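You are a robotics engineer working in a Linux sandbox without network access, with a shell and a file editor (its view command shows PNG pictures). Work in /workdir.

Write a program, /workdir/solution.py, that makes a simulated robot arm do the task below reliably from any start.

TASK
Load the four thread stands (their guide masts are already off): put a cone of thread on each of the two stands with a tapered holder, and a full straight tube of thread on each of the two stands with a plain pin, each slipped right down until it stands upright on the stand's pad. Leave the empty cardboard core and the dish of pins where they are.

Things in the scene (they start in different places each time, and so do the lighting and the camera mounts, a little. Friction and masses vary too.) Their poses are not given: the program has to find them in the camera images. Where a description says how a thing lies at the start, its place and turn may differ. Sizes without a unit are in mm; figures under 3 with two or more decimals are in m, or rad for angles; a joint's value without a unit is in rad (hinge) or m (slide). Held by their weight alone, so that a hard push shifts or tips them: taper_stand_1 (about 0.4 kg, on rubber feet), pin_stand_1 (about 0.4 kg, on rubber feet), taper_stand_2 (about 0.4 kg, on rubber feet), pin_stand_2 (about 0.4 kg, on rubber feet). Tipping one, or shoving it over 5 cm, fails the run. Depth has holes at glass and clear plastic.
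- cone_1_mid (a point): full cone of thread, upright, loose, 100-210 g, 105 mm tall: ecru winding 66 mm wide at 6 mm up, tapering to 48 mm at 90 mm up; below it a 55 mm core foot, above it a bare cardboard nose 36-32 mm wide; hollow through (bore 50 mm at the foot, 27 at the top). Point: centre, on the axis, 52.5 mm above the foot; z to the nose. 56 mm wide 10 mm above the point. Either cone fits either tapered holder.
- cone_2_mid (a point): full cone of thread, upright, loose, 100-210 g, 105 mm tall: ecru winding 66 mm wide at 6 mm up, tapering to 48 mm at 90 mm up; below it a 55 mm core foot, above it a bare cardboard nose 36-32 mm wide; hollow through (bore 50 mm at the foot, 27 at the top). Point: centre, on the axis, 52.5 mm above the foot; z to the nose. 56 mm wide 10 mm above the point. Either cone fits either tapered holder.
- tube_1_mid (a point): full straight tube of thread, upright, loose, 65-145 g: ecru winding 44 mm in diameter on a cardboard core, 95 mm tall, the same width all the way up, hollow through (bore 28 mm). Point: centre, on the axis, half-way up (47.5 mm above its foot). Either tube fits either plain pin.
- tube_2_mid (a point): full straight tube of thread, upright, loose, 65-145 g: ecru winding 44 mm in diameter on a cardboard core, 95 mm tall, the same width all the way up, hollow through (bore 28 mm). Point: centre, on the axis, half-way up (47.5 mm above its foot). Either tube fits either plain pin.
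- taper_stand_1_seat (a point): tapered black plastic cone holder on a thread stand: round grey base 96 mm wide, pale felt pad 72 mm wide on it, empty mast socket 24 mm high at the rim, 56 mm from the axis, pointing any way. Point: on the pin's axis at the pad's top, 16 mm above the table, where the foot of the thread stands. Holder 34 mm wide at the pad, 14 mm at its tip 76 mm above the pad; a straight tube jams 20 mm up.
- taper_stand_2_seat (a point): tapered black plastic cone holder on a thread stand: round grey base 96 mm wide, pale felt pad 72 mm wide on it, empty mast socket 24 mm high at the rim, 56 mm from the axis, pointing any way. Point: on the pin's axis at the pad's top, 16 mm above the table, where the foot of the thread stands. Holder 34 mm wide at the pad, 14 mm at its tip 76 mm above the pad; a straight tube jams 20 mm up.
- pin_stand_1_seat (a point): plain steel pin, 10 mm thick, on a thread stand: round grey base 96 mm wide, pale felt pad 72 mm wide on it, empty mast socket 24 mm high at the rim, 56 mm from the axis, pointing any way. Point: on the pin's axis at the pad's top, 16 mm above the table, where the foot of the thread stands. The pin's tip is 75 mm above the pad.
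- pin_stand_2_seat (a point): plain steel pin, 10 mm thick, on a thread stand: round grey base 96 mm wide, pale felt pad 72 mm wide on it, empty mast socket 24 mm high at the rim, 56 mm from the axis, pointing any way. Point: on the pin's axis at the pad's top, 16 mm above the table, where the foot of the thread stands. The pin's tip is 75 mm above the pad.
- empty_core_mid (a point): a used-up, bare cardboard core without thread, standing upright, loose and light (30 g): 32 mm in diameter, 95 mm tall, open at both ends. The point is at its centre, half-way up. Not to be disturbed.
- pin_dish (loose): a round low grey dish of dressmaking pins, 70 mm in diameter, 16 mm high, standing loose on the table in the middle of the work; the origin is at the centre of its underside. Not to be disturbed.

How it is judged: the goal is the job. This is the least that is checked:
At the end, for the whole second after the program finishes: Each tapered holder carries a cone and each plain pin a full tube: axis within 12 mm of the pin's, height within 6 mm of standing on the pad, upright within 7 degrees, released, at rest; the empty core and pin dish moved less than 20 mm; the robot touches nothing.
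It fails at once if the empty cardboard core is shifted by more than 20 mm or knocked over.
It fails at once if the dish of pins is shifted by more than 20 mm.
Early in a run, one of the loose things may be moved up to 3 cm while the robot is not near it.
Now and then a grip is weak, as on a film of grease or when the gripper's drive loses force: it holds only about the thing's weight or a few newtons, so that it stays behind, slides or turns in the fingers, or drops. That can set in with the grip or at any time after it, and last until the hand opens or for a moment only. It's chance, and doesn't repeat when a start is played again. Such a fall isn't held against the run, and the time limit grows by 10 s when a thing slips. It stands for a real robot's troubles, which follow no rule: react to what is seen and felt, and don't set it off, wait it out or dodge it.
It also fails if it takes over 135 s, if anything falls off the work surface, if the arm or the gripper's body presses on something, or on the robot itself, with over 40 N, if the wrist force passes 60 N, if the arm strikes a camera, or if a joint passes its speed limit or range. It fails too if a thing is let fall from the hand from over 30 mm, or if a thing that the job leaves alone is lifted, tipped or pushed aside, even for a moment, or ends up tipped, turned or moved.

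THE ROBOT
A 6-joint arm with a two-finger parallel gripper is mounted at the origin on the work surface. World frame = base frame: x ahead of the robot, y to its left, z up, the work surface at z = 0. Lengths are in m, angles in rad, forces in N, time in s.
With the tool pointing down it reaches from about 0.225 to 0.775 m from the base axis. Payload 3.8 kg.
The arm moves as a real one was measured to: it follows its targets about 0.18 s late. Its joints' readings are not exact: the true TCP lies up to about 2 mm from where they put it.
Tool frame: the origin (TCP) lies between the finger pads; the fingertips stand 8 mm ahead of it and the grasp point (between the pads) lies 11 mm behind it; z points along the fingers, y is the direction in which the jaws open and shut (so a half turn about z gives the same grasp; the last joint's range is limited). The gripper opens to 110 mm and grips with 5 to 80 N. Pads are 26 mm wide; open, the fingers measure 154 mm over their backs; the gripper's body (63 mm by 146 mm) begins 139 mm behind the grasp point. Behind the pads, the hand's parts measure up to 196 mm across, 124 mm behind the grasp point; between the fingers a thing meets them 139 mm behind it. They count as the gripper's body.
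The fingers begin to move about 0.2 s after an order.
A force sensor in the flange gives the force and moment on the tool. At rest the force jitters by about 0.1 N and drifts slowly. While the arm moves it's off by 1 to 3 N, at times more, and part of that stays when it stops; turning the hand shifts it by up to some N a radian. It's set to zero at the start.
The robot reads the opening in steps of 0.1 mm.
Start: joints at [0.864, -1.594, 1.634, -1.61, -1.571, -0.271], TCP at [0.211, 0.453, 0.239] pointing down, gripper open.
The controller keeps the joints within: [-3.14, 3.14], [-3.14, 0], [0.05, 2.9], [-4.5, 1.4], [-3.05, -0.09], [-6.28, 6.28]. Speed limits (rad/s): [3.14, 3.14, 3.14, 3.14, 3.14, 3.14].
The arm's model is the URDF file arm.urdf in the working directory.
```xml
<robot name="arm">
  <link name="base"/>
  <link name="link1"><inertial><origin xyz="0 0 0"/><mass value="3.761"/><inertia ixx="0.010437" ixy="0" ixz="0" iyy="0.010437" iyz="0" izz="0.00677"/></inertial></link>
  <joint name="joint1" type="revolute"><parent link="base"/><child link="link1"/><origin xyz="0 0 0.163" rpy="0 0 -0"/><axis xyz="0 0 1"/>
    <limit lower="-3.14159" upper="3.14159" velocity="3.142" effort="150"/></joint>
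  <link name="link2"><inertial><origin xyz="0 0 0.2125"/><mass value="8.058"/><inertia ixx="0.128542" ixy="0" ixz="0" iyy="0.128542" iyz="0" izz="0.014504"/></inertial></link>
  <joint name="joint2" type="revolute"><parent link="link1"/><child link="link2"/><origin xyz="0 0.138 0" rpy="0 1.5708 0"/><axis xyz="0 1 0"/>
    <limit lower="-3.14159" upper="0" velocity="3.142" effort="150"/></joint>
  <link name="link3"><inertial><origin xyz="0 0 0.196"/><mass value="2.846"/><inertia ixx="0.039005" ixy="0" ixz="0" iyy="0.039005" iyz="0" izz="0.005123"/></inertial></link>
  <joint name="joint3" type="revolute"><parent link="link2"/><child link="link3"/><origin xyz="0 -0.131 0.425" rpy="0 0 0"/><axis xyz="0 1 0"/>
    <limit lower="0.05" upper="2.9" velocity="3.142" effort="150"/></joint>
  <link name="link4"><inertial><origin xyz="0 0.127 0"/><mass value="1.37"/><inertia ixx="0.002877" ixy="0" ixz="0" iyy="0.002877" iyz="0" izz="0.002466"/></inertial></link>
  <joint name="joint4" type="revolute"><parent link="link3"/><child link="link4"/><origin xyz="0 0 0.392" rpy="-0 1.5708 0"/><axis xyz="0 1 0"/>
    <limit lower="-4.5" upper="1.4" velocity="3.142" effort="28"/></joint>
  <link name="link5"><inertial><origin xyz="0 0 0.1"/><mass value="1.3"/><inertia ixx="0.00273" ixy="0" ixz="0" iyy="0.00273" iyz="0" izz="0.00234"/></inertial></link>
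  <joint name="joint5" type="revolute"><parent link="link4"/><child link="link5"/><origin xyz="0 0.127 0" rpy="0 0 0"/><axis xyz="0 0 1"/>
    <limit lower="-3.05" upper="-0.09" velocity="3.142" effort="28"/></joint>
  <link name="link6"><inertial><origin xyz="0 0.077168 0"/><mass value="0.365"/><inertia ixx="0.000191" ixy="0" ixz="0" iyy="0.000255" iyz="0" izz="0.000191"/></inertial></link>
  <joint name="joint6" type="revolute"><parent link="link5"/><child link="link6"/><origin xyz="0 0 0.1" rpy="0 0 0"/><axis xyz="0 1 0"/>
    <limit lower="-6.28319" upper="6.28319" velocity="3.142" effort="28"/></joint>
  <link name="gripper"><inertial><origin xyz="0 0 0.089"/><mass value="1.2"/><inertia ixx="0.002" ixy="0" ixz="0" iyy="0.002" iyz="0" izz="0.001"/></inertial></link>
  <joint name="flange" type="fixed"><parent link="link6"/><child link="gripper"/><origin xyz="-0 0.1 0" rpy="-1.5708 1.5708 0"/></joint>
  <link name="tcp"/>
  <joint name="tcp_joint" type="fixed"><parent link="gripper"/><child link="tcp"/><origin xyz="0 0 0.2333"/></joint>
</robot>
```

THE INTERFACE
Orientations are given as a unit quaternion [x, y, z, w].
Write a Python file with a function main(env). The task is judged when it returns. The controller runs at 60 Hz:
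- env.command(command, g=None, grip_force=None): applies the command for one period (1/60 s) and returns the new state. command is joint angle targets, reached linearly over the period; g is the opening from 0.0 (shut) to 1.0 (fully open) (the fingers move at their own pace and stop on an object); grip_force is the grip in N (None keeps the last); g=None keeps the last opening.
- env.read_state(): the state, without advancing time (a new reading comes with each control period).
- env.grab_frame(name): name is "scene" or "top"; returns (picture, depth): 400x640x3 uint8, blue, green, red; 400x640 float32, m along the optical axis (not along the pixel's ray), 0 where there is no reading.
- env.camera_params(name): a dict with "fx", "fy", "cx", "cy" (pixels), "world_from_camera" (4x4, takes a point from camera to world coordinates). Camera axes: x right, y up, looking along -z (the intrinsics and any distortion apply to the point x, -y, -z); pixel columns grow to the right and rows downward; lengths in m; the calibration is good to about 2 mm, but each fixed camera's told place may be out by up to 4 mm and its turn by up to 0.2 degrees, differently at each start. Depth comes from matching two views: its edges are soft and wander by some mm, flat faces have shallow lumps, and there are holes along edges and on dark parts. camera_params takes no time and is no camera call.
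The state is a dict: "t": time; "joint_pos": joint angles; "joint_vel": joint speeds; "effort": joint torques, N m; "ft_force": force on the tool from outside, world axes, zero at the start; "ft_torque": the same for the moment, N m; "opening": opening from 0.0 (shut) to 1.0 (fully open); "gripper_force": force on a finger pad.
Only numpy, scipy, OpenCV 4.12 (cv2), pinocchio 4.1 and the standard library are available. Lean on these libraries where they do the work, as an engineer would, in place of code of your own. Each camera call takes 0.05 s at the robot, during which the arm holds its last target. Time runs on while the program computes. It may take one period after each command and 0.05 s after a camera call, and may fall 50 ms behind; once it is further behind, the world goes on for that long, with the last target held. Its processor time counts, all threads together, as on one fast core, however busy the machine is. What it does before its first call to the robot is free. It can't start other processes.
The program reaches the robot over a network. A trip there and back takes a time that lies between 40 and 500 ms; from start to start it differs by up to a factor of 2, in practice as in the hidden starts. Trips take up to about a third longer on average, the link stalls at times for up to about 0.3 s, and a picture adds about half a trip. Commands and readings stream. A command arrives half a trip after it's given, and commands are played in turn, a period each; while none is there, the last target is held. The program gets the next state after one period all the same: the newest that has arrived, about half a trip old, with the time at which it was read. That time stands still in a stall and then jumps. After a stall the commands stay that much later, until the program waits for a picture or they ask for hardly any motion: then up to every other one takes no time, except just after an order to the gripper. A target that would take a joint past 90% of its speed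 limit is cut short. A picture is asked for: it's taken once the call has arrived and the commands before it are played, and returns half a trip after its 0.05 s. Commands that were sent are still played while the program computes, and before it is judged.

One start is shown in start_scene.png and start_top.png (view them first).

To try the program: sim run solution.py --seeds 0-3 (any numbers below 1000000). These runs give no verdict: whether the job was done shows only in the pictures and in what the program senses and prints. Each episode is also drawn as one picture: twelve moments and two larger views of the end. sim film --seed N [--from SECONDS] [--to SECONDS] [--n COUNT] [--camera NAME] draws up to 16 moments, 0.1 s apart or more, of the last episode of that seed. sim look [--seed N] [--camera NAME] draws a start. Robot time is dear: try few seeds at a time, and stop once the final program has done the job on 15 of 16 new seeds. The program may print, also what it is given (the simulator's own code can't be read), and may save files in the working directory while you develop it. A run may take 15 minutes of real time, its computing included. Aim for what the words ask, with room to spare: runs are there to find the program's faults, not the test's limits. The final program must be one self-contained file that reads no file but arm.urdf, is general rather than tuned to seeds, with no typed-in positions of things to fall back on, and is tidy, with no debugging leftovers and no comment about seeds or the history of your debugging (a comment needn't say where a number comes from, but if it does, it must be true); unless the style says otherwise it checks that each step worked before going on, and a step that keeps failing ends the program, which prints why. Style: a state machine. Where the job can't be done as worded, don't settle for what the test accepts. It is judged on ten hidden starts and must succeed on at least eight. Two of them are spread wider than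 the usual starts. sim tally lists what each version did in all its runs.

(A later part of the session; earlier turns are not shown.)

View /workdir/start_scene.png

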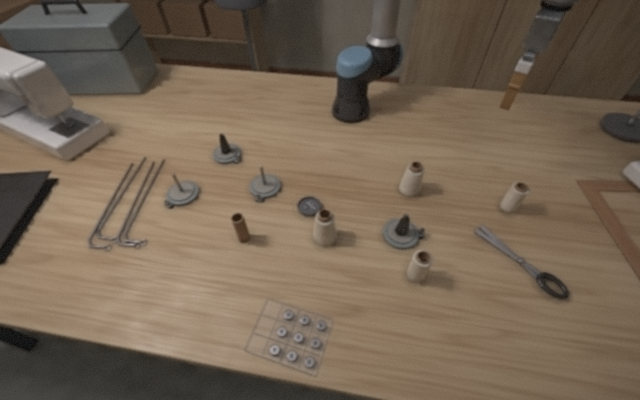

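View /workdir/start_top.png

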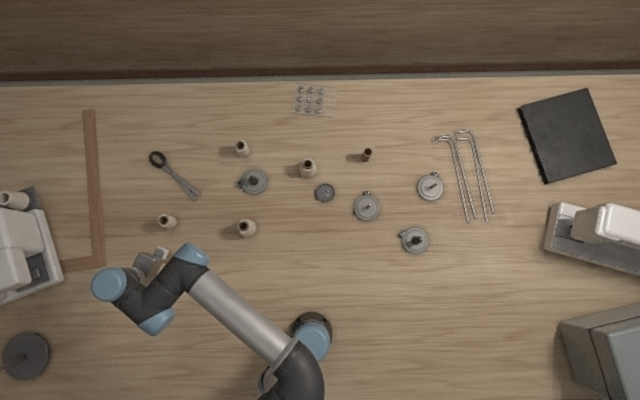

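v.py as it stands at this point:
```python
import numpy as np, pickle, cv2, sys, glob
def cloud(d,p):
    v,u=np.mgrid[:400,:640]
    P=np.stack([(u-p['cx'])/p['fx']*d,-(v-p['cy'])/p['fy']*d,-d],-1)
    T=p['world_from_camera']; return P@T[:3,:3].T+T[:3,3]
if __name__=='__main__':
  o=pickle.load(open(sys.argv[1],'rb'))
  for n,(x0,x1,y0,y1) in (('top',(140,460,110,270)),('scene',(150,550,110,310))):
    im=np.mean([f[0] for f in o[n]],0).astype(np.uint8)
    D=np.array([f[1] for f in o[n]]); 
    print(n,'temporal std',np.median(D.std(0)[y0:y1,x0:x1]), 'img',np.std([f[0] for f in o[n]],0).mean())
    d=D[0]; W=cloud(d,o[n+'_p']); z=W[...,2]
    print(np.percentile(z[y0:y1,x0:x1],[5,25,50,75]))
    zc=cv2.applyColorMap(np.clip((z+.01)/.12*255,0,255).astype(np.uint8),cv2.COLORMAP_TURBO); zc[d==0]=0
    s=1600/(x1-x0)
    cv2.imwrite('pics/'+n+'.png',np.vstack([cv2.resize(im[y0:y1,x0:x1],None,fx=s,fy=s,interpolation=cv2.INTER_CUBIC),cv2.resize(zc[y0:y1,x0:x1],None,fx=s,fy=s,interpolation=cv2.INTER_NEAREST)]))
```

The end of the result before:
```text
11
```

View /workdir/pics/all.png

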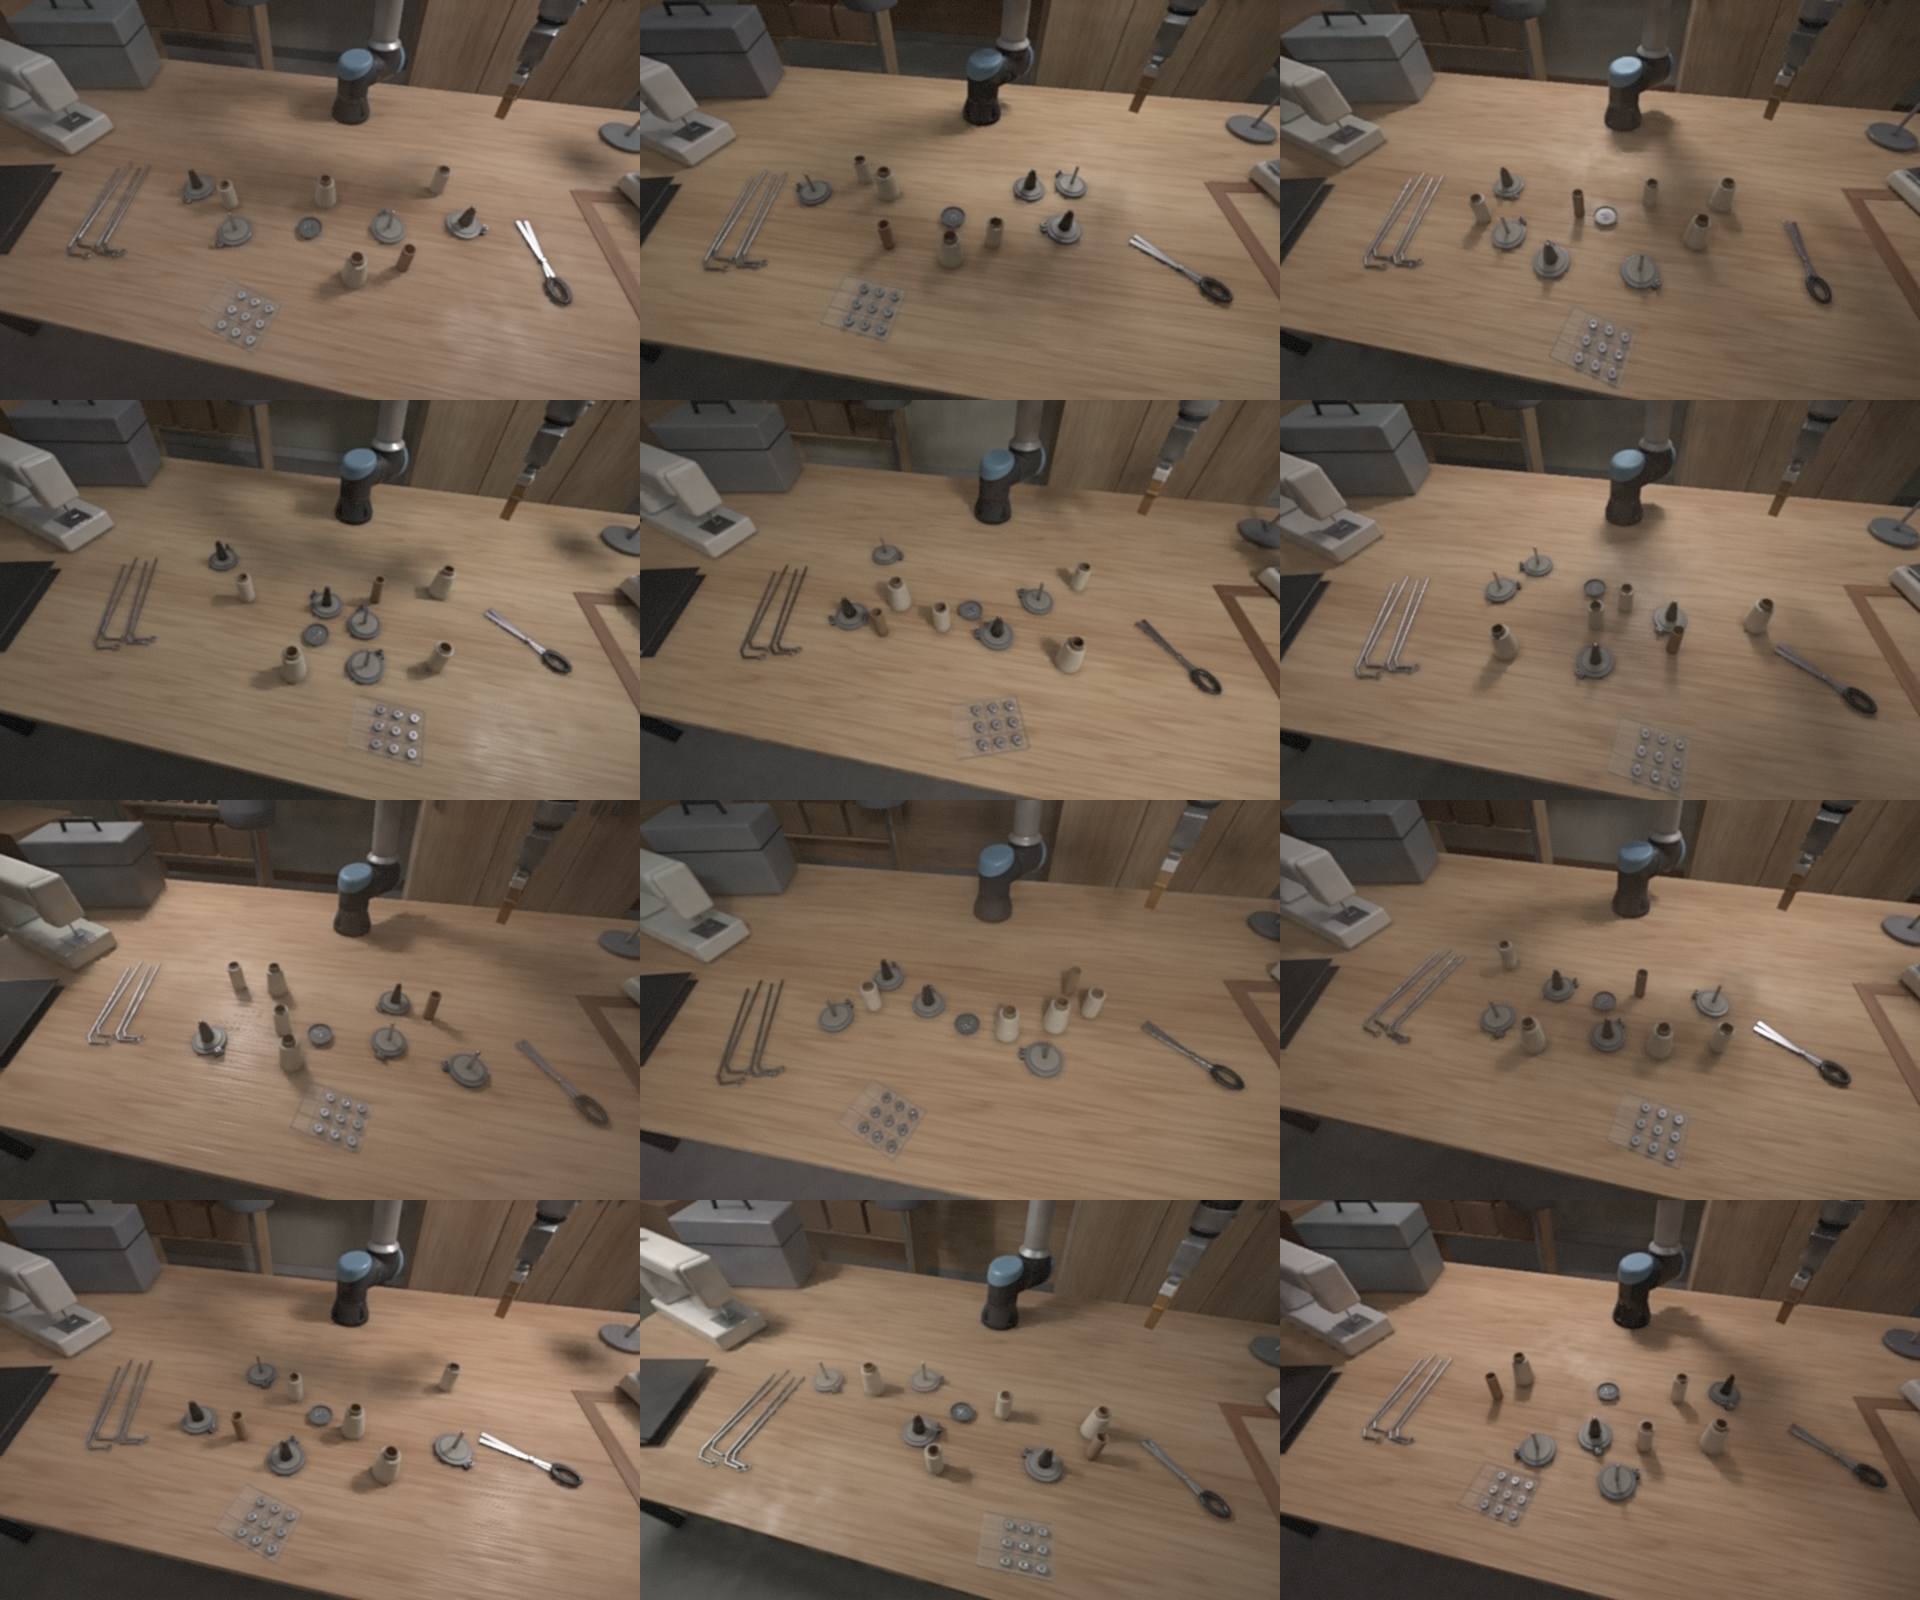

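```bash
cd /workdir; python3 -c "import matplotlib; print(matplotlib.__version__)"; cat > a.py <<'E'
import numpy as np,pickle,cv2,glob
from v import cloud
from scipy import ndimage as ni
fs=sorted(glob.glob('data/c*'),key=lambda f:int(f[6:].split('_')[0]))
O=[pickle.load(open(f,'rb')) for f in fs]
for o in O:
  for n in('scene','top'):
    d=o[n][0][1];W=cloud(d,o[n+'_p']);m=(d>0)&(W[...,0]>.15)&(W[...,0]<.7)&(abs(W[...,1])<.5)&(abs(W[...,2])<.012)
    P=W[m];A=np.c_[P[:,0]-.45,P[:,1],np.ones(len(P))]
    c=np.linalg.lstsq(A,P[:,2],rcond=None)[0]; print(n,np.round(c*1000,1),round((A@c-P[:,2]).std()*1000,2),end=' | ')
  print()
o=O[0];d=o['scene'][0][1];W=cloud(d,o['scene_p'])
m=(d>0)&(W[...,0]>.2)&(W[...,0]<.7)&(abs(W[...,1])<.45)&(W[...,2]>.03)&(W[...,2]<.13)
lab,n=ni.label(m); tiles=[]
cam=o['scene_p']['world_from_camera'][:3,3]
for i in range(1,n+1):
    P=W[lab==i]
    if len(P)<15: continue
    c=np.median(P,0); u=(cam-c)[:2];u/=np.linalg.norm(u); v=np.array([-u[1],u[0]])
    Q=W[(np.hypot(W[...,0]-c[0],W[...,1]-c[1])<.07)&(d>0)]
    a=(Q[:,:2]-c[:2])@u;b=(Q[:,:2]-c[:2])@v
    t=np.zeros((900,300,3),np.uint8)
    for x,y,z in zip(a,b,Q[:,2]):
        col=tuple(int(k) for k in cv2.applyColorMap(np.uint8([[np.clip(z/.11*255,20,255)]]),cv2.COLORMAP_TURBO)[0,0])
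        if abs(y)<.008: cv2.circle(t,(int(150+x*2400),int(280-z*2400)),1,col,-1)
        cv2.circle(t,(int(150+y*2400),int(580-z*2400)),1,col,-1)
        cv2.circle(t,(int(150+y*2400),int(750+x*2400)),1,col,-1)
    tiles.append(t)
cv2.imwrite('pics/a.png',np.vstack([np.hstack(tiles[:5]),np.hstack((tiles+tiles)[5:10])]))
E
python3 a.py
```

View /workdir/pics/a.png

```text
scene [ 1.   2.5 -1.2] 2.9 | top [ 2.5  0.1 -1.6] 4.83 | 
scene [-3.1  2.3  3.4] 2.04 | top [ 3.9  0.6 -3.9] 4.63 | 
scene [-0.1  0.9 -2.6] 3.07 | top [-2.   2.9  2.7] 4.45 | 
scene [-2.9 -0.7  5.8] 1.89 | top [2.  2.  1.8] 4.66 | 
scene [-1.3 -2.1  2.3] 2.2 | top [-0.2  0.1  1.2] 4.66 | 
scene [ 1.2 -1.4 -1. ] 2.84 | top [ 0.9 -1.8  4.9] 4.05 | 
scene [ 1.5  1.1 -0.8] 2.66 | top [ 1.1 -0.8  6.4] 3.6 | 
scene [ 5.  -1.4 -3.3] 3.67 | top [ 2.2 -0.7 -0.7] 4.85 | 
scene [-1.  -0.2  1.3] 2.32 | top [ 2.6 -1.2  1.3] 4.62 | 
scene [3.  1.9 0.2] 2.57 | top [ 1.4  3.1 -0.1] 4.79 | 
scene [1.9 3.1 1.3] 2.37 | top [ 1.7 -0.6  0.3] 4.76 | 
scene [ 4.  -2.5 -2.4] 3.0 | top [ 1.4  1.4 -0.3] 4.79 | 
scene [-0.7 -0.3 -1.1] 2.8 | top [-0.3 -0.2 -0.6] 4.85 | 
scene [ 3.4 -0.6 -3.7] 3.54 | top [3.  1.7 5.7] 3.85 | 
Traceback (most recent call last):
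  File "<string>", line 1, in <module>
    import matplotlib; print(matplotlib.__version__)
    ^^^^^^^^^^^^^^^^^
ModuleNotFoundError: No module named 'matplotlib'
```

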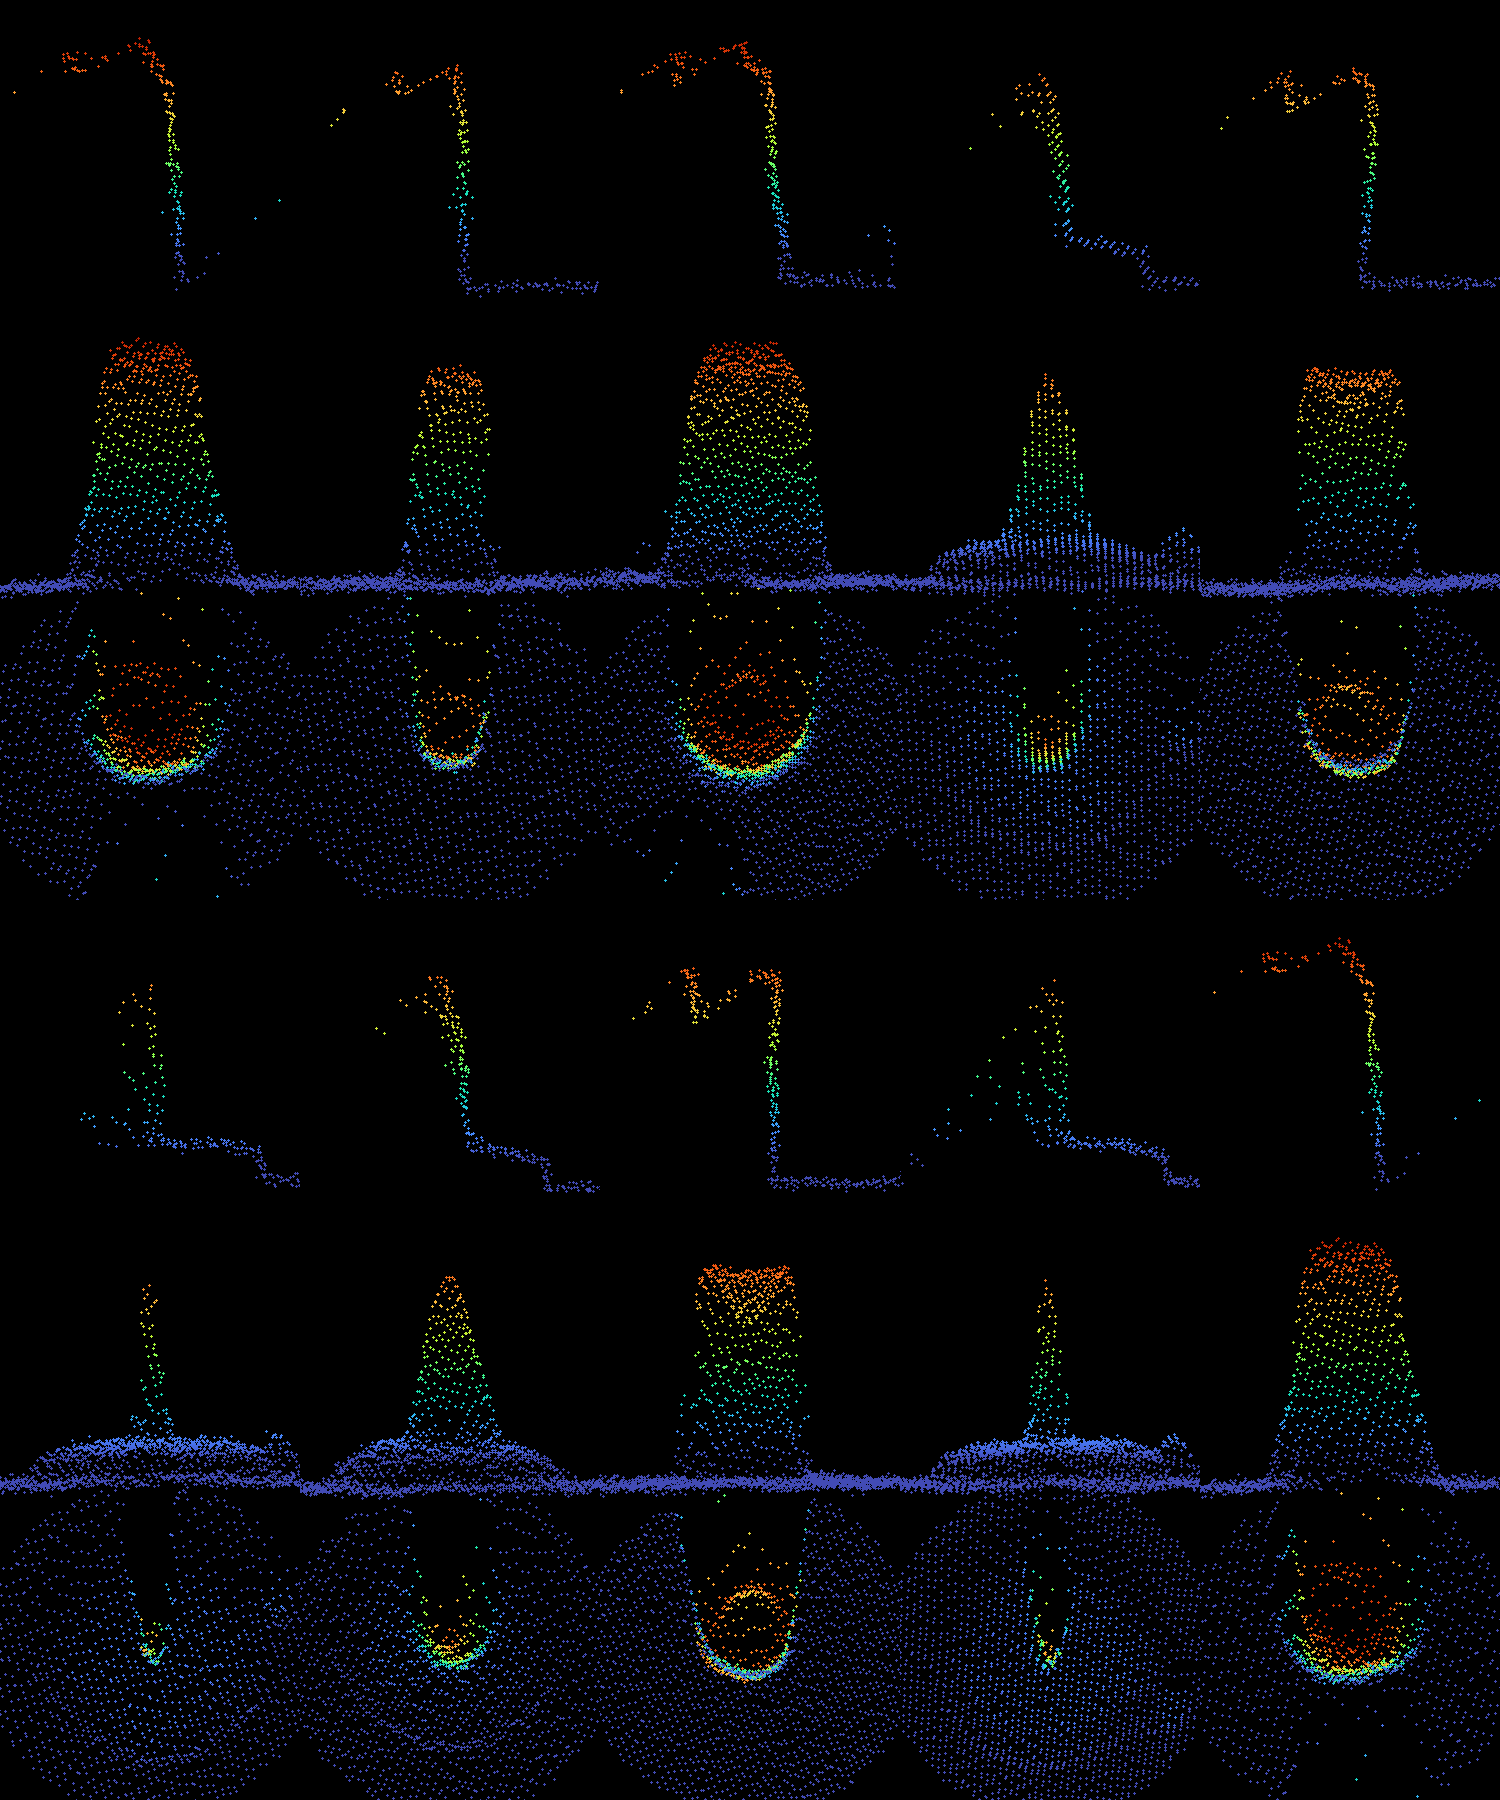

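```bash
cd /workdir; cat > p1.py <<'E'
"""Load four thread stands: a cone on each tapered holder, a tube on each plain pin.

Everything on the table is a solid of revolution of known size, so things are
found by fitting those shapes to the scene camera's depth.  The same fit measures
a package in the hand against the stand below it, which cancels the errors of the
camera and the arm.  The job itself is the state machine in class Job.
"""
from dataclasses import dataclass
from enum import Enum, auto

import cv2
import numpy as np
import pinocchio as pin
from scipy import ndimage
from scipy.optimize import least_squares
from scipy.sparse.csgraph import connected_components
from scipy.spatial import cKDTree
from scipy.spatial.transform import Rotation

UP = np.array([0.0, 0.0, 1.0])
REACH = (0.225, 0.775)
PAD_HEIGHT = 0.016
TALLEST = 0.121            # a cone on its stand


def unit(v):
    return v / np.linalg.norm(v)


def angle_between(a, b):
    return float(np.arccos(np.clip(a @ b, -1.0, 1.0)))


def turn_onto(a, b):
    """The smallest rotation that takes direction a to direction b."""
    return pin.Quaternion.FromTwoVectors(a, b).matrix()


# ---------------------------------------------------------------- shapes

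class Shape:
    """A solid of revolution, given by its outline as (radius, height) in mm."""
    CELL = 0.0005
    MARGIN = 0.08

    def __init__(self, name, outline, bore=()):
        self.name = name
        self.outline = np.array(outline) / 1000.0
        self.height = self.outline[-1, 1]
        inside = bore or [(0, outline[-1][1]), (0, 0)]
        section = np.array([*outline, *inside]) / 1000.0
        grid = np.zeros((560, 240), np.uint8)
        cells = (section + [0.0, self.MARGIN]) / self.CELL
        cv2.fillPoly(grid, [np.round(cells).astype(np.int32)], 1)
        self.field = self.CELL * (ndimage.distance_transform_edt(1 - grid)
                                  - ndimage.distance_transform_edt(grid) + 1.0 * grid)
        h, a = np.meshgrid(np.linspace(0.002, self.height - 0.002, 20),
                           np.linspace(0, 2 * np.pi, 32, endpoint=False))
        h, a = h.ravel(), a.ravel()
        self.normals = np.c_[np.cos(a), np.sin(a), 0 * a]
        self.samples = self.normals * self.radius(h)[:, None] + np.outer(h, UP)

    def radius(self, height):
        return np.interp(height, self.outline[:, 1], self.outline[:, 0])

    def distance(self, radius, height):
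        """Signed distance to the surface, positive outside."""
        cells = [(height + self.MARGIN) / self.CELL, radius / self.CELL]
        return ndimage.map_coordinates(self.field, cells, order=1, mode="nearest")


STAND_BASE = [(48, 0), (48, 12), (36, 13), (36, 16)]
CONE = Shape("cone", [(27.5, 0), (27.5, 5), (33, 6), (24, 90), (18, 91), (16, 105)],
             bore=[(13.5, 105), (25, 0)])
TUBE = Shape("tube", [(22, 0), (22, 95)], bore=[(14, 95), (14, 0)])
CORE = Shape("empty core", [(16, 0), (16, 95)], bore=[(14, 95), (14, 0)])
TAPER_STAND = Shape("tapered holder", STAND_BASE + [(17, 16.1), (7, 92)])
PIN_STAND = Shape("plain pin", STAND_BASE + [(5, 16.1), (5, 91)])
STAND_FOR = {CONE: TAPER_STAND, TUBE: PIN_STAND}
INVENTORY = {CONE: 2, TUBE: 2, TAPER_STAND: 2, PIN_STAND: 2, CORE: 1}


@dataclass(eq=False)
class Thing:
    shape: Shape
    foot: np.ndarray
    axis: np.ndarray

    @property
    def centre(self):
        return self.at(self.shape.height / 2)

    @property
    def tilt(self):
        return angle_between(self.axis, UP)

    def at(self, height):
        return self.foot + height * self.axis

    def moved(self, pose):
        return Thing(self.shape, pose.act(self.foot), pose.rotation @ self.axis)

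    def distance(self, points):
        offsets = points - self.foot
        height = offsets @ self.axis
        radius = np.sqrt(np.maximum((offsets ** 2).sum(axis=1) - height ** 2, 0.0))
        return self.shape.distance(radius, height)

    def surface(self):
        return self.foot + self.shape.samples @ turn_onto(UP, self.axis).T


# ---------------------------------------------------------------- vision

class View:
    """One depth picture as world points, levelled on the table."""

    def __init__(self, env, camera="scene"):
        self.params = p = env.camera_params(camera)
        self.depth = depth = env.grab_frame(camera)[1]
        rows, cols = np.nonzero(depth)
        d = depth[rows, cols]
        local = np.c_[(cols - p["cx"]) / p["fx"] * d, (p["cy"] - rows) / p["fy"] * d, -d]
        mount = np.array(p["world_from_camera"])
        points = local @ mount[:3, :3].T + mount[:3, 3]
        radius = np.hypot(points[:, 0], points[:, 1])
        inside = (radius > 0.14) & (radius < REACH[1] + 0.1) & (points[:, 0] > -0.1)
        level = self._levelling(points[inside][::12])
        self.pose = level * pin.SE3(mount[:3, :3], mount[:3, 3])
        self.eye = self.pose.translation
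        # Points that float between an edge and what lies behind it are left out.
        filled = np.where(depth > 0, depth, cv2.medianBlur(depth, 3))
        jump = cv2.morphologyEx(filled, cv2.MORPH_GRADIENT, cv2.getStructuringElement(cv2.MORPH_CROSS, (3, 3)))
        points = points[inside & (jump[rows, cols] < 0.035)]
        points = points @ level.rotation.T + level.translation
        self.points = points[(points[:, 2] > 0.006) & (points[:, 2] < 0.35)]

    @staticmethod
    def _levelling(points):
        """The small correction that puts the table at z = 0."""
        middle = np.array([0.45, 0.0, 0.0])
        basis = np.c_[points[:, :2] - middle[:2], np.ones(len(points))]
        plane = np.zeros(3)
        for band in (0.015, 0.007, 0.004):
            table = np.abs(points[:, 2] - basis @ plane) < band
            plane = np.linalg.lstsq(basis[table], points[table, 2], rcond=None)[0]
        turn = turn_onto(np.array([-plane[0], -plane[1], 1.0]), UP)
        return pin.SE3(turn, middle - turn @ (middle + plane[2] * UP))

    def evidence(self, thing):
        """Shares of the thing's near side that are (seen, seen through)."""
        points = thing.surface()
        normals = thing.shape.normals @ turn_onto(UP, thing.axis).T
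        sight = unit(self.eye - thing.centre)
        across = unit(sight - (sight @ thing.axis) * thing.axis)
        local = (points[normals @ across > 0.5] - self.eye) @ self.pose.rotation
        p, expected = self.params, -local[:, 2]
        pixels = [p["cy"] - p["fy"] * local[:, 1] / expected, p["cx"] + p["fx"] * local[:, 0] / expected]
        measured = ndimage.map_coordinates(self.depth, pixels, order=0)
        gap = measured - expected
        return np.mean(np.abs(gap) < 0.009), np.mean(gap > 0.015)


def fit(thing, points, free=False):
    """Move the thing onto the points: across the table or, if free, in any way."""
    points = points[::1 + len(points) // 400]
    frame, centre, half = turn_onto(UP, thing.axis), thing.centre, thing.shape.height / 2

    def placed(x):
        if not free:
            return Thing(thing.shape, thing.foot + [x[0], x[1], 0.0], thing.axis)
        axis = unit(frame @ [x[3], x[4], half])
        return Thing(thing.shape, centre + x[:3] - half * axis, axis)

    result = least_squares(lambda x: placed(x).distance(points), np.zeros(5 if free else 2), loss="cauchy",
                           f_scale=0.002, x_scale=0.005, ftol=1e-3, max_nfev=25)
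    return placed(result.x)


def clusters(points, gap=0.009, least=12):
    tree = cKDTree(points)
    links = tree.sparse_distance_matrix(tree, gap, output_type="coo_matrix")
    count, labels = connected_components(links, directed=False)
    groups = [points[labels == k] for k in np.flatnonzero(np.bincount(labels, minlength=count) >= least)]
    return sorted(groups, key=len, reverse=True)
E
cat > t1.py <<'E'
from p1 import *
import pickle,glob,time
class E:
    def __init__(s,o,i=0): s.o=o;s.i=i
    def camera_params(s,n): return s.o[n+'_p']
    def grab_frame(s,n): return s.o[n][s.i]
fs=sorted(glob.glob('data/c*'),key=lambda f:int(f[6:].split('_')[0]))
O=[pickle.load(open(f,'rb')) for f in fs]
if __name__=='__main__':
 for o in O[:5]:
    t=time.time();v=View(E(o));print('view',time.time()-t)
    P=v.points; cl=clusters(P[(P[:,2]>.028)&(P[:,2]<.135)])
    for c in cl:
        m=np.median(c,0); s=''
        for sh in INVENTORY:
            d=m-v.eye;d[2]=0;f=m+unit(d)*sh.radius(.06)*.6;f[2]=0
            th=fit(Thing(sh,f,UP),c); r=np.minimum(abs(th.distance(c)),.006).mean()
            e=v.evidence(th); s+=' | %s %.1f %.2f %.2f'%(sh.name[:5],r*1000,*e)
        print(len(c),np.round(m,2),s)
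    print(time.time()-t)
E
python3 t1.py
```

```text
view 0.08273506164550781
483 [0.45 0.35 0.07]  | cone 1.4 0.94 0.00 | tube 2.0 0.95 0.00 | taper 4.0 0.85 0.06 | plain 4.9 0.82 0.06 | empty 3.1 0.95 0.00
357 [0.57 0.27 0.08]  | cone 2.1 0.21 0.49 | tube 1.6 0.89 0.03 | taper 3.9 0.85 0.06 | plain 4.5 0.90 0.04 | empty 1.8 0.99 0.00
350 [ 0.44 -0.26  0.07]  | cone 1.4 0.95 0.02 | tube 2.2 0.91 0.00 | taper 3.8 0.84 0.04 | plain 4.8 0.85 0.03 | empty 2.9 0.95 0.00
303 [ 0.56 -0.19  0.08]  | cone 2.2 0.28 0.50 | tube 1.5 0.95 0.00 | taper 3.9 0.73 0.09 | plain 4.5 0.89 0.06 | empty 2.0 0.98 0.00
164 [0.37 0.11 0.07]  | cone 2.5 0.12 0.65 | tube 1.6 0.12 0.42 | taper 2.5 0.78 0.10 | plain 3.5 0.87 0.08 | empty 1.3 0.83 0.08
151 [ 0.6  -0.33  0.05]  | cone 2.1 0.24 0.46 | tube 1.6 0.45 0.27 | taper 1.3 0.88 0.03 | plain 3.2 0.77 0.00 | empty 1.8 0.57 0.14
128 [0.49 0.01 0.05]  | cone 2.0 0.15 0.50 | tube 2.0 0.43 0.37 | taper 1.1 0.90 0.02 | plain 3.2 0.85 0.00 | empty 1.7 0.60 0.16
41 [ 0.67 -0.03  0.05]  | cone 1.7 0.15 0.69 | tube 1.7 0.17 0.62 | taper 1.6 0.42 0.43 | plain 1.1 0.75 0.05 | empty 1.3 0.31 0.44
26 [0.45 0.19 0.04]  | cone 1.9 0.14 0.65 | tube 1.7 0.16 0.58 | taper 1.8 0.42 0.39 | plain 1.4 0.69 0.10 | empty 1.2 0.34 0.43
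0.2290496826171875
view 0.036934614181518555
555 [0.7  0.11 0.08]  | cone 0.9 0.93 0.00 | tube 2.1 0.73 0.00 | taper 4.2 0.90 0.04 | plain 5.1 0.82 0.04 | empty 3.6 0.76 0.00
412 [ 0.47 -0.    0.07]  | cone 1.1 0.93 0.01 | tube 2.3 0.84 0.00 | taper 4.0 0.90 0.06 | plain 4.9 0.88 0.06 | empty 3.3 0.87 0.00
302 [ 0.54 -0.28  0.07]  | cone 1.7 0.11 0.47 | tube 1.5 0.95 0.03 | taper 3.3 0.84 0.06 | plain 4.4 0.86 0.05 | empty 1.9 0.99 0.00
268 [0.35 0.32 0.08]  | cone 2.1 0.23 0.55 | tube 1.8 0.62 0.21 | taper 3.3 0.81 0.07 | plain 4.3 0.88 0.06 | empty 1.6 0.99 0.00
267 [0.64 0.23 0.07]  | cone 2.7 0.23 0.58 | tube 2.2 0.71 0.21 | taper 3.5 0.78 0.06 | plain 4.0 0.90 0.05 | empty 0.9 0.97 0.01
179 [0.47 0.39 0.05]  | cone 2.0 0.23 0.46 | tube 1.9 0.29 0.33 | taper 1.3 0.95 0.03 | plain 3.1 0.94 0.00 | empty 1.5 0.65 0.13
120 [ 0.49 -0.41  0.05]  | cone 2.0 0.20 0.50 | tube 2.0 0.29 0.39 | taper 1.3 0.85 0.07 | plain 2.9 0.90 0.00 | empty 1.6 0.52 0.25
43 [ 0.62 -0.24  0.05]  | cone 1.7 0.16 0.68 | tube 1.6 0.15 0.70 | taper 1.8 0.35 0.52 | plain 1.7 0.77 0.09 | empty 1.3 0.25 0.55
33 [0.52 0.19 0.05]  | cone 1.8 0.17 0.69 | tube 1.6 0.15 0.67 | taper 2.0 0.35 0.58 | plain 1.1 0.73 0.13 | empty 1.0 0.35 0.49
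0.17606472969055176
view 0.03186631202697754
563 [ 0.67 -0.01  0.08]  | cone 1.0 0.93 0.00 | tube 2.1 0.83 0.00 | taper 4.2 0.90 0.05 | plain 5.0 0.87 0.04 | empty 3.5 0.85 0.00
406 [ 0.48 -0.23  0.07]  | cone 1.3 0.94 0.01 | tube 2.0 0.96 0.01 | taper 3.9 0.87 0.09 | plain 4.7 0.86 0.07 | empty 3.0 0.97 0.00
360 [0.6  0.09 0.08]  | cone 1.8 0.18 0.61 | tube 1.4 0.96 0.01 | taper 3.7 0.87 0.05 | plain 4.5 0.89 0.05 | empty 1.9 1.00 0.00
271 [ 0.43 -0.32  0.07]  | cone 2.0 0.16 0.54 | tube 2.0 0.62 0.19 | taper 3.3 0.79 0.05 | plain 4.3 0.85 0.06 | empty 1.7 0.97 0.00
231 [ 0.64 -0.18  0.07]  | cone 2.6 0.14 0.66 | tube 2.2 0.59 0.32 | taper 3.3 0.75 0.08 | plain 3.6 0.90 0.05 | empty 1.1 0.83 0.09
133 [0.39 0.18 0.05]  | cone 1.9 0.19 0.46 | tube 1.7 0.23 0.34 | taper 1.2 0.88 0.04 | plain 3.1 0.87 0.02 | empty 1.2 0.64 0.12
96 [0.52 0.28 0.06]  | cone 2.1 0.20 0.49 | tube 1.9 0.27 0.36 | taper 1.2 0.72 0.04 | plain 3.0 0.71 0.01 | empty 1.6 0.36 0.16
35 [ 0.49 -0.46  0.04]  | cone 2.0 0.15 0.65 | tube 1.8 0.17 0.59 | taper 2.2 0.39 0.43 | plain 1.8 0.70 0.16 | empty 1.3 0.27 0.50
24 [0.34 0.31 0.04]  | cone 1.8 0.21 0.62 | tube 2.1 0.21 0.51 | taper 1.7 0.27 0.59 | plain 1.7 0.66 0.06 | empty 1.4 0.29 0.49
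0.1703505516052246
view 0.029651880264282227
543 [0.56 0.27 0.07]  | cone 1.2 0.97 0.00 | tube 2.4 0.88 0.00 | taper 4.0 0.90 0.04 | plain 5.1 0.81 0.05 | empty 3.5 0.91 0.00
434 [0.41 0.35 0.07]  | cone 1.9 0.55 0.13 | tube 2.3 0.93 0.00 | taper 4.0 0.85 0.05 | plain 4.9 0.87 0.06 | empty 3.2 0.91 0.00
316 [ 0.57 -0.33  0.07]  | cone 1.8 0.20 0.51 | tube 1.5 0.93 0.03 | taper 3.4 0.84 0.05 | plain 4.3 0.87 0.04 | empty 1.6 1.00 0.00
270 [0.44 0.14 0.07]  | cone 1.8 0.14 0.55 | tube 1.6 0.90 0.03 | taper 3.2 0.81 0.08 | plain 4.3 0.87 0.07 | empty 1.7 0.99 0.00
190 [ 0.51 -0.06  0.07]  | cone 2.5 0.17 0.54 | tube 1.4 0.15 0.40 | taper 3.1 0.82 0.09 | plain 3.6 0.88 0.09 | empty 1.0 0.94 0.01
189 [ 0.68 -0.09  0.05]  | cone 2.1 0.17 0.49 | tube 2.2 0.26 0.41 | taper 1.1 0.97 0.01 | plain 3.3 0.91 0.00 | empty 1.6 0.66 0.07
113 [ 0.44 -0.31  0.05]  | cone 2.1 0.20 0.48 | tube 2.0 0.30 0.33 | taper 1.3 0.80 0.05 | plain 3.1 0.90 0.03 | empty 1.4 0.56 0.17
44 [ 0.61 -0.24  0.05]  | cone 1.7 0.16 0.67 | tube 1.6 0.17 0.69 | taper 1.7 0.40 0.52 | plain 1.6 0.74 0.15 | empty 1.3 0.18 0.63
36 [0.66 0.14 0.05]  | cone 1.6 0.20 0.59 | tube 1.6 0.17 0.60 | taper 2.1 0.40 0.48 | plain 1.0 0.67 0.17 | empty 1.1 0.22 0.59
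0.17031216621398926
view 0.03113865852355957
562 [ 0.73 -0.05  0.07]  | cone 1.0 0.93 0.00 | tube 2.1 0.85 0.00 | taper 4.3 0.90 0.04 | plain 5.0 0.90 0.05 | empty 3.7 0.85 0.00
427 [0.37 0.31 0.07]  | cone 1.6 0.95 0.01 | tube 2.2 0.97 0.00 | taper 4.1 0.88 0.07 | plain 4.9 0.88 0.06 | empty 3.2 0.98 0.00
421 [0.63 0.3  0.07]  | cone 2.4 0.51 0.30 | tube 1.3 0.98 0.01 | taper 3.8 0.85 0.04 | plain 4.6 0.89 0.05 | empty 1.9 1.00 0.00
279 [ 0.52 -0.25  0.08]  | cone 2.2 0.26 0.47 | tube 1.6 0.96 0.03 | taper 3.9 0.78 0.08 | plain 4.4 0.87 0.09 | empty 1.7 1.00 0.00
160 [0.44 0.13 0.07]  | cone 2.5 0.12 0.68 | tube 1.5 0.09 0.45 | taper 2.5 0.73 0.07 | plain 3.3 0.85 0.04 | empty 1.2 0.79 0.08
116 [ 0.49 -0.01  0.05]  | cone 2.3 0.20 0.46 | tube 1.9 0.35 0.36 | taper 1.5 0.85 0.06 | plain 3.1 0.72 0.02 | empty 2.3 0.46 0.17
105 [ 0.38 -0.39  0.05]  | cone 2.2 0.18 0.47 | tube 2.0 0.40 0.32 | taper 1.5 0.85 0.05 | plain 3.0 0.87 0.01 | empty 1.8 0.52 0.22
50 [0.66 0.12 0.05]  | cone 2.2 0.17 0.65 | tube 1.6 0.16 0.66 | taper 2.3 0.46 0.44 | plain 1.5 0.79 0.14 | empty 1.1 0.35 0.48
34 [0.53 0.1  0.04]  | cone 1.5 0.13 0.68 | tube 1.8 0.16 0.60 | taper 1.5 0.38 0.47 | plain 1.3 0.67 0.11 | empty 1.1 0.32 0.45
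0.16737771034240723
```

```bash
cd /workdir; cat > t2.py <<'E'
from t1 import *
from scipy.optimize import minimize
def proj(p,T,P):
    l=(P-T[:3,3])@T[:3,:3]; return np.c_[p['cx']+p['fx']*l[:,0]/-l[:,2],p['cy']-p['fy']*l[:,1]/-l[:,2]]
def samp(im,uv): return ndimage.map_coordinates(im,[uv[:,1],uv[:,0]],order=1)
a=np.linspace(0,2*np.pi,48,endpoint=False);C=np.c_[np.cos(a),np.sin(a),0*a]
def ref(o,n,T,th):
    im=np.mean([f[0] for f in o[n]],0);p=o[n+'_p']
    if th.shape in(PIN_STAND,TAPER_STAND): F=(im[...,2]-im[...,0])/im.sum(-1);r=.048;z=.009;w=.003
    else: F=np.log(im.sum(-1)+10);r=.014;z=th.shape.height;w=.003
    f=lambda x:-(samp(F,proj(p,T,[x[0],x[1],z]+C*(r+w)))-samp(F,proj(p,T,[x[0],x[1],z]+C*(r-w)))).mean()
    g=np.arange(-.012,.0121,.002);x0=min(([th.foot[0]+i,th.foot[1]+j] for i in g for j in g),key=f)
    return minimize(f,x0,method='Nelder-Mead',options=dict(initial_simplex=x0+np.array([[0,0],[.001,0],[0,.001]]),xatol=1e-5)).x
R={s:[] for s in INVENTORY};FE={s:[] for s in INVENTORY}
for o in O:
    v=View(E(o));v2=View(E(o,1));P=v.points;im=o['scene'][0][0].astype(float)
    L=[]
    for c in clusters(P[(P[:,2]>.028)&(P[:,2]<.135)]):
        m=np.median(c,0);best=[]
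        uv=np.round(proj(v.params,v.pose.homogeneous,c[c[:,2]<.08])).astype(int);col=np.median(im[uv[:,1],uv[:,0]],0)
        for sh in INVENTORY:
            d=m-v.eye;d[2]=0;f=m+unit(d)*sh.radius(.06)*.6;f[2]=0
            th=fit(Thing(sh,f,UP),c); r=np.minimum(abs(th.distance(c)),.006).mean()
            best.append((r*1000+2*v.evidence(th)[1],th))
        th=min(best,key=lambda b:b[0])[1]
        sat=(col[2]-col[0])/col.sum()
        FE[th.shape].append((sat,col.mean()))
        L.append(th)
    print([sum(t.shape is s for t in L) for s in INVENTORY],end=' ')
    A=[];B=[];S=[];A2=[]
    for th in L:
        out=[]
        for vv in (v,v2):
            Q=vv.points;near=Q[(abs(th.distance(Q))<.008)]
            if th.shape in(PIN_STAND,TAPER_STAND): pass
            else: near=near[near[:,2]<.085]
            out.append(fit(th,near).foot[:2])
        A.append(out[0]);A2.append(out[1]);B.append(ref(o,'top',o['top_p']['world_from_camera'],th));S.append(ref(o,'scene',v.pose.homogeneous,th))
    A,A2,B,S=map(np.array,(A,A2,B,S));off=np.median(A-B,0);print('scene-top',np.round(off*1000,1))
    for th,x,x2,y,s in zip(L,A,A2,B,S):
        u=unit((th.foot-v.eye)[:2]);M=np.array([u,[-u[1],u[0]]])*1000
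        R[th.shape].append(np.r_[M@(x-y-off),M@(x-s),M@(x-x2),M@(s-y-np.median(S-B,0))])
np.set_printoptions(precision=1,suppress=True,linewidth=200)
for s in R: r=np.array(R[s]);print(s.name,len(r),'\n med',np.median(r,0),'\n std',r.std(0),'\n max',abs(r).max(0))
np.set_printoptions(precision=2)
for s in R: print(s.name,np.sort(np.array(FE[s]).T[0]),np.sort(np.array(FE[s]).T[1]).astype(int))
E
python3 t2.py
```

```text
[2, 2, 2, 2, 1] scene-top [-7.5  3.8]
[2, 1, 2, 2, 2] scene-top [-8.6 -2.7]
[2, 1, 2, 2, 2] scene-top [ 4.6 -9.8]
[2, 2, 2, 2, 1] scene-top [-2.  -3.6]
[2, 2, 2, 2, 1] scene-top [ 0.7 -5.5]
[2, 1, 2, 1, 3] scene-top [-2.7  2.9]
[2, 2, 2, 2, 1] scene-top [ 2.  -0.1]
[2, 0, 2, 2, 3] scene-top [1.7 3.4]
[2, 2, 2, 2, 1] scene-top [-8.2  2.9]
[2, 1, 2, 2, 2] scene-top [1.6 0.8]
[2, 1, 2, 1, 3] scene-top [-7.2  1.3]
[2, 2, 2, 2, 1] scene-top [-0. -4.]
[2, 2, 2, 2, 1] scene-top [ 1.3 -2.7]
[2, 2, 2, 2, 1] scene-top [-12.4  -5. ]
cone 28 
 med [ 0.4  0.  -0.2  0.5  0.   0.2  0.6  0.1] 
 std [2.2 1.9 2.  1.6 1.2 1.2 1.2 1.1] 
 max [8.3 4.8 6.2 5.5 5.4 4.9 3.3 3. ]
tube 21 
 med [-0.   0.1  3.4  0.5  0.  -0.3 -3.9  0.1] 
 std [1.  1.6 1.8 0.9 0.5 0.7 1.9 1.3] 
 max [2.2 4.4 8.1 1.9 1.1 1.4 8.3 3.2]
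tapered holder 28 
 med [ 0.5 -0.   0.8  0.6  0.  -0.1  0.1 -0.5] 
 std [1.5 2.  1.2 1.5 0.7 0.8 1.3 1.4] 
 max [3.7 7.8 2.6 5.2 1.7 1.5 3.7 5.8]
plain pin 26 
 med [ 1.   0.   1.3  0.5  0.2  0.1  0.2 -0. ] 
 std [1.4 1.2 1.  1.4 0.8 1.1 1.  1.3] 
 max [4.7 2.7 3.5 3.3 2.4 3.4 2.2 3.7]
empty core 23 
 med [-1.4  0.3 -1.9  0.3  0.1 -0.1  0.   0.1] 
 std [4.2 3.8 6.9 2.6 0.5 0.7 5.  5.4] 
 max [ 9.  17.3 30.5  9.5  1.1  2.  21.1 23.7]
cone [0.06 0.07 0.07 0.07 0.07 0.09 0.09 0.1  0.1  0.1  0.1  0.1  0.1  0.11 0.11 0.11 0.11 0.11 0.11 0.11 0.11 0.11 0.11 0.12 0.12 0.12 0.12 0.13] [ 73  75  80  80  81  81  81  82  85  86  87  88  88  89  89  91  93  94  95  97  99 105 112 121 125 130 135 137]
tube [0.07 0.08 0.08 0.08 0.08 0.09 0.1  0.1  0.11 0.11 0.11 0.11 0.12 0.12 0.12 0.12 0.12 0.13 0.13 0.13 0.13] [ 71  75  80  80  81  83  85  85  85  88  91  91  93  94  98  99 102 111 124 124 130]
tapered holder [0.07 0.08 0.08 0.09 0.09 0.09 0.09 0.09 0.1  0.1  0.1  0.1  0.11 0.11 0.11 0.11 0.11 0.11 0.11 0.11 0.12 0.12 0.12 0.12 0.13 0.13 0.13 0.13] [30 31 34 35 35 37 37 39 39 39 39 39 40 40 43 43 43 43 45 45 46 46 46 49 49 51 51 53]
plain pin [0.04 0.05 0.05 0.05 0.05 0.06 0.06 0.06 0.06 0.06 0.06 0.07 0.07 0.07 0.07 0.07 0.07 0.07 0.08 0.08 0.08 0.09 0.09 0.09 0.09 0.09] [ 64  71  71  74  74  75  76  77  79  80  80  80  83  83  83  83  85  85  86  86  88  88  92  96 100 109]
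empty core [0.09 0.09 0.1  0.11 0.11 0.11 0.11 0.12 0.12 0.15 0.16 0.16 0.17 0.17 0.18 0.19 0.19 0.19 0.2  0.2  0.2  0.21 0.23] [ 50  55  56  58  60  60  62  62  68  68  69  71  74  75  76  81  83  85  90  93  94  97 116]
```

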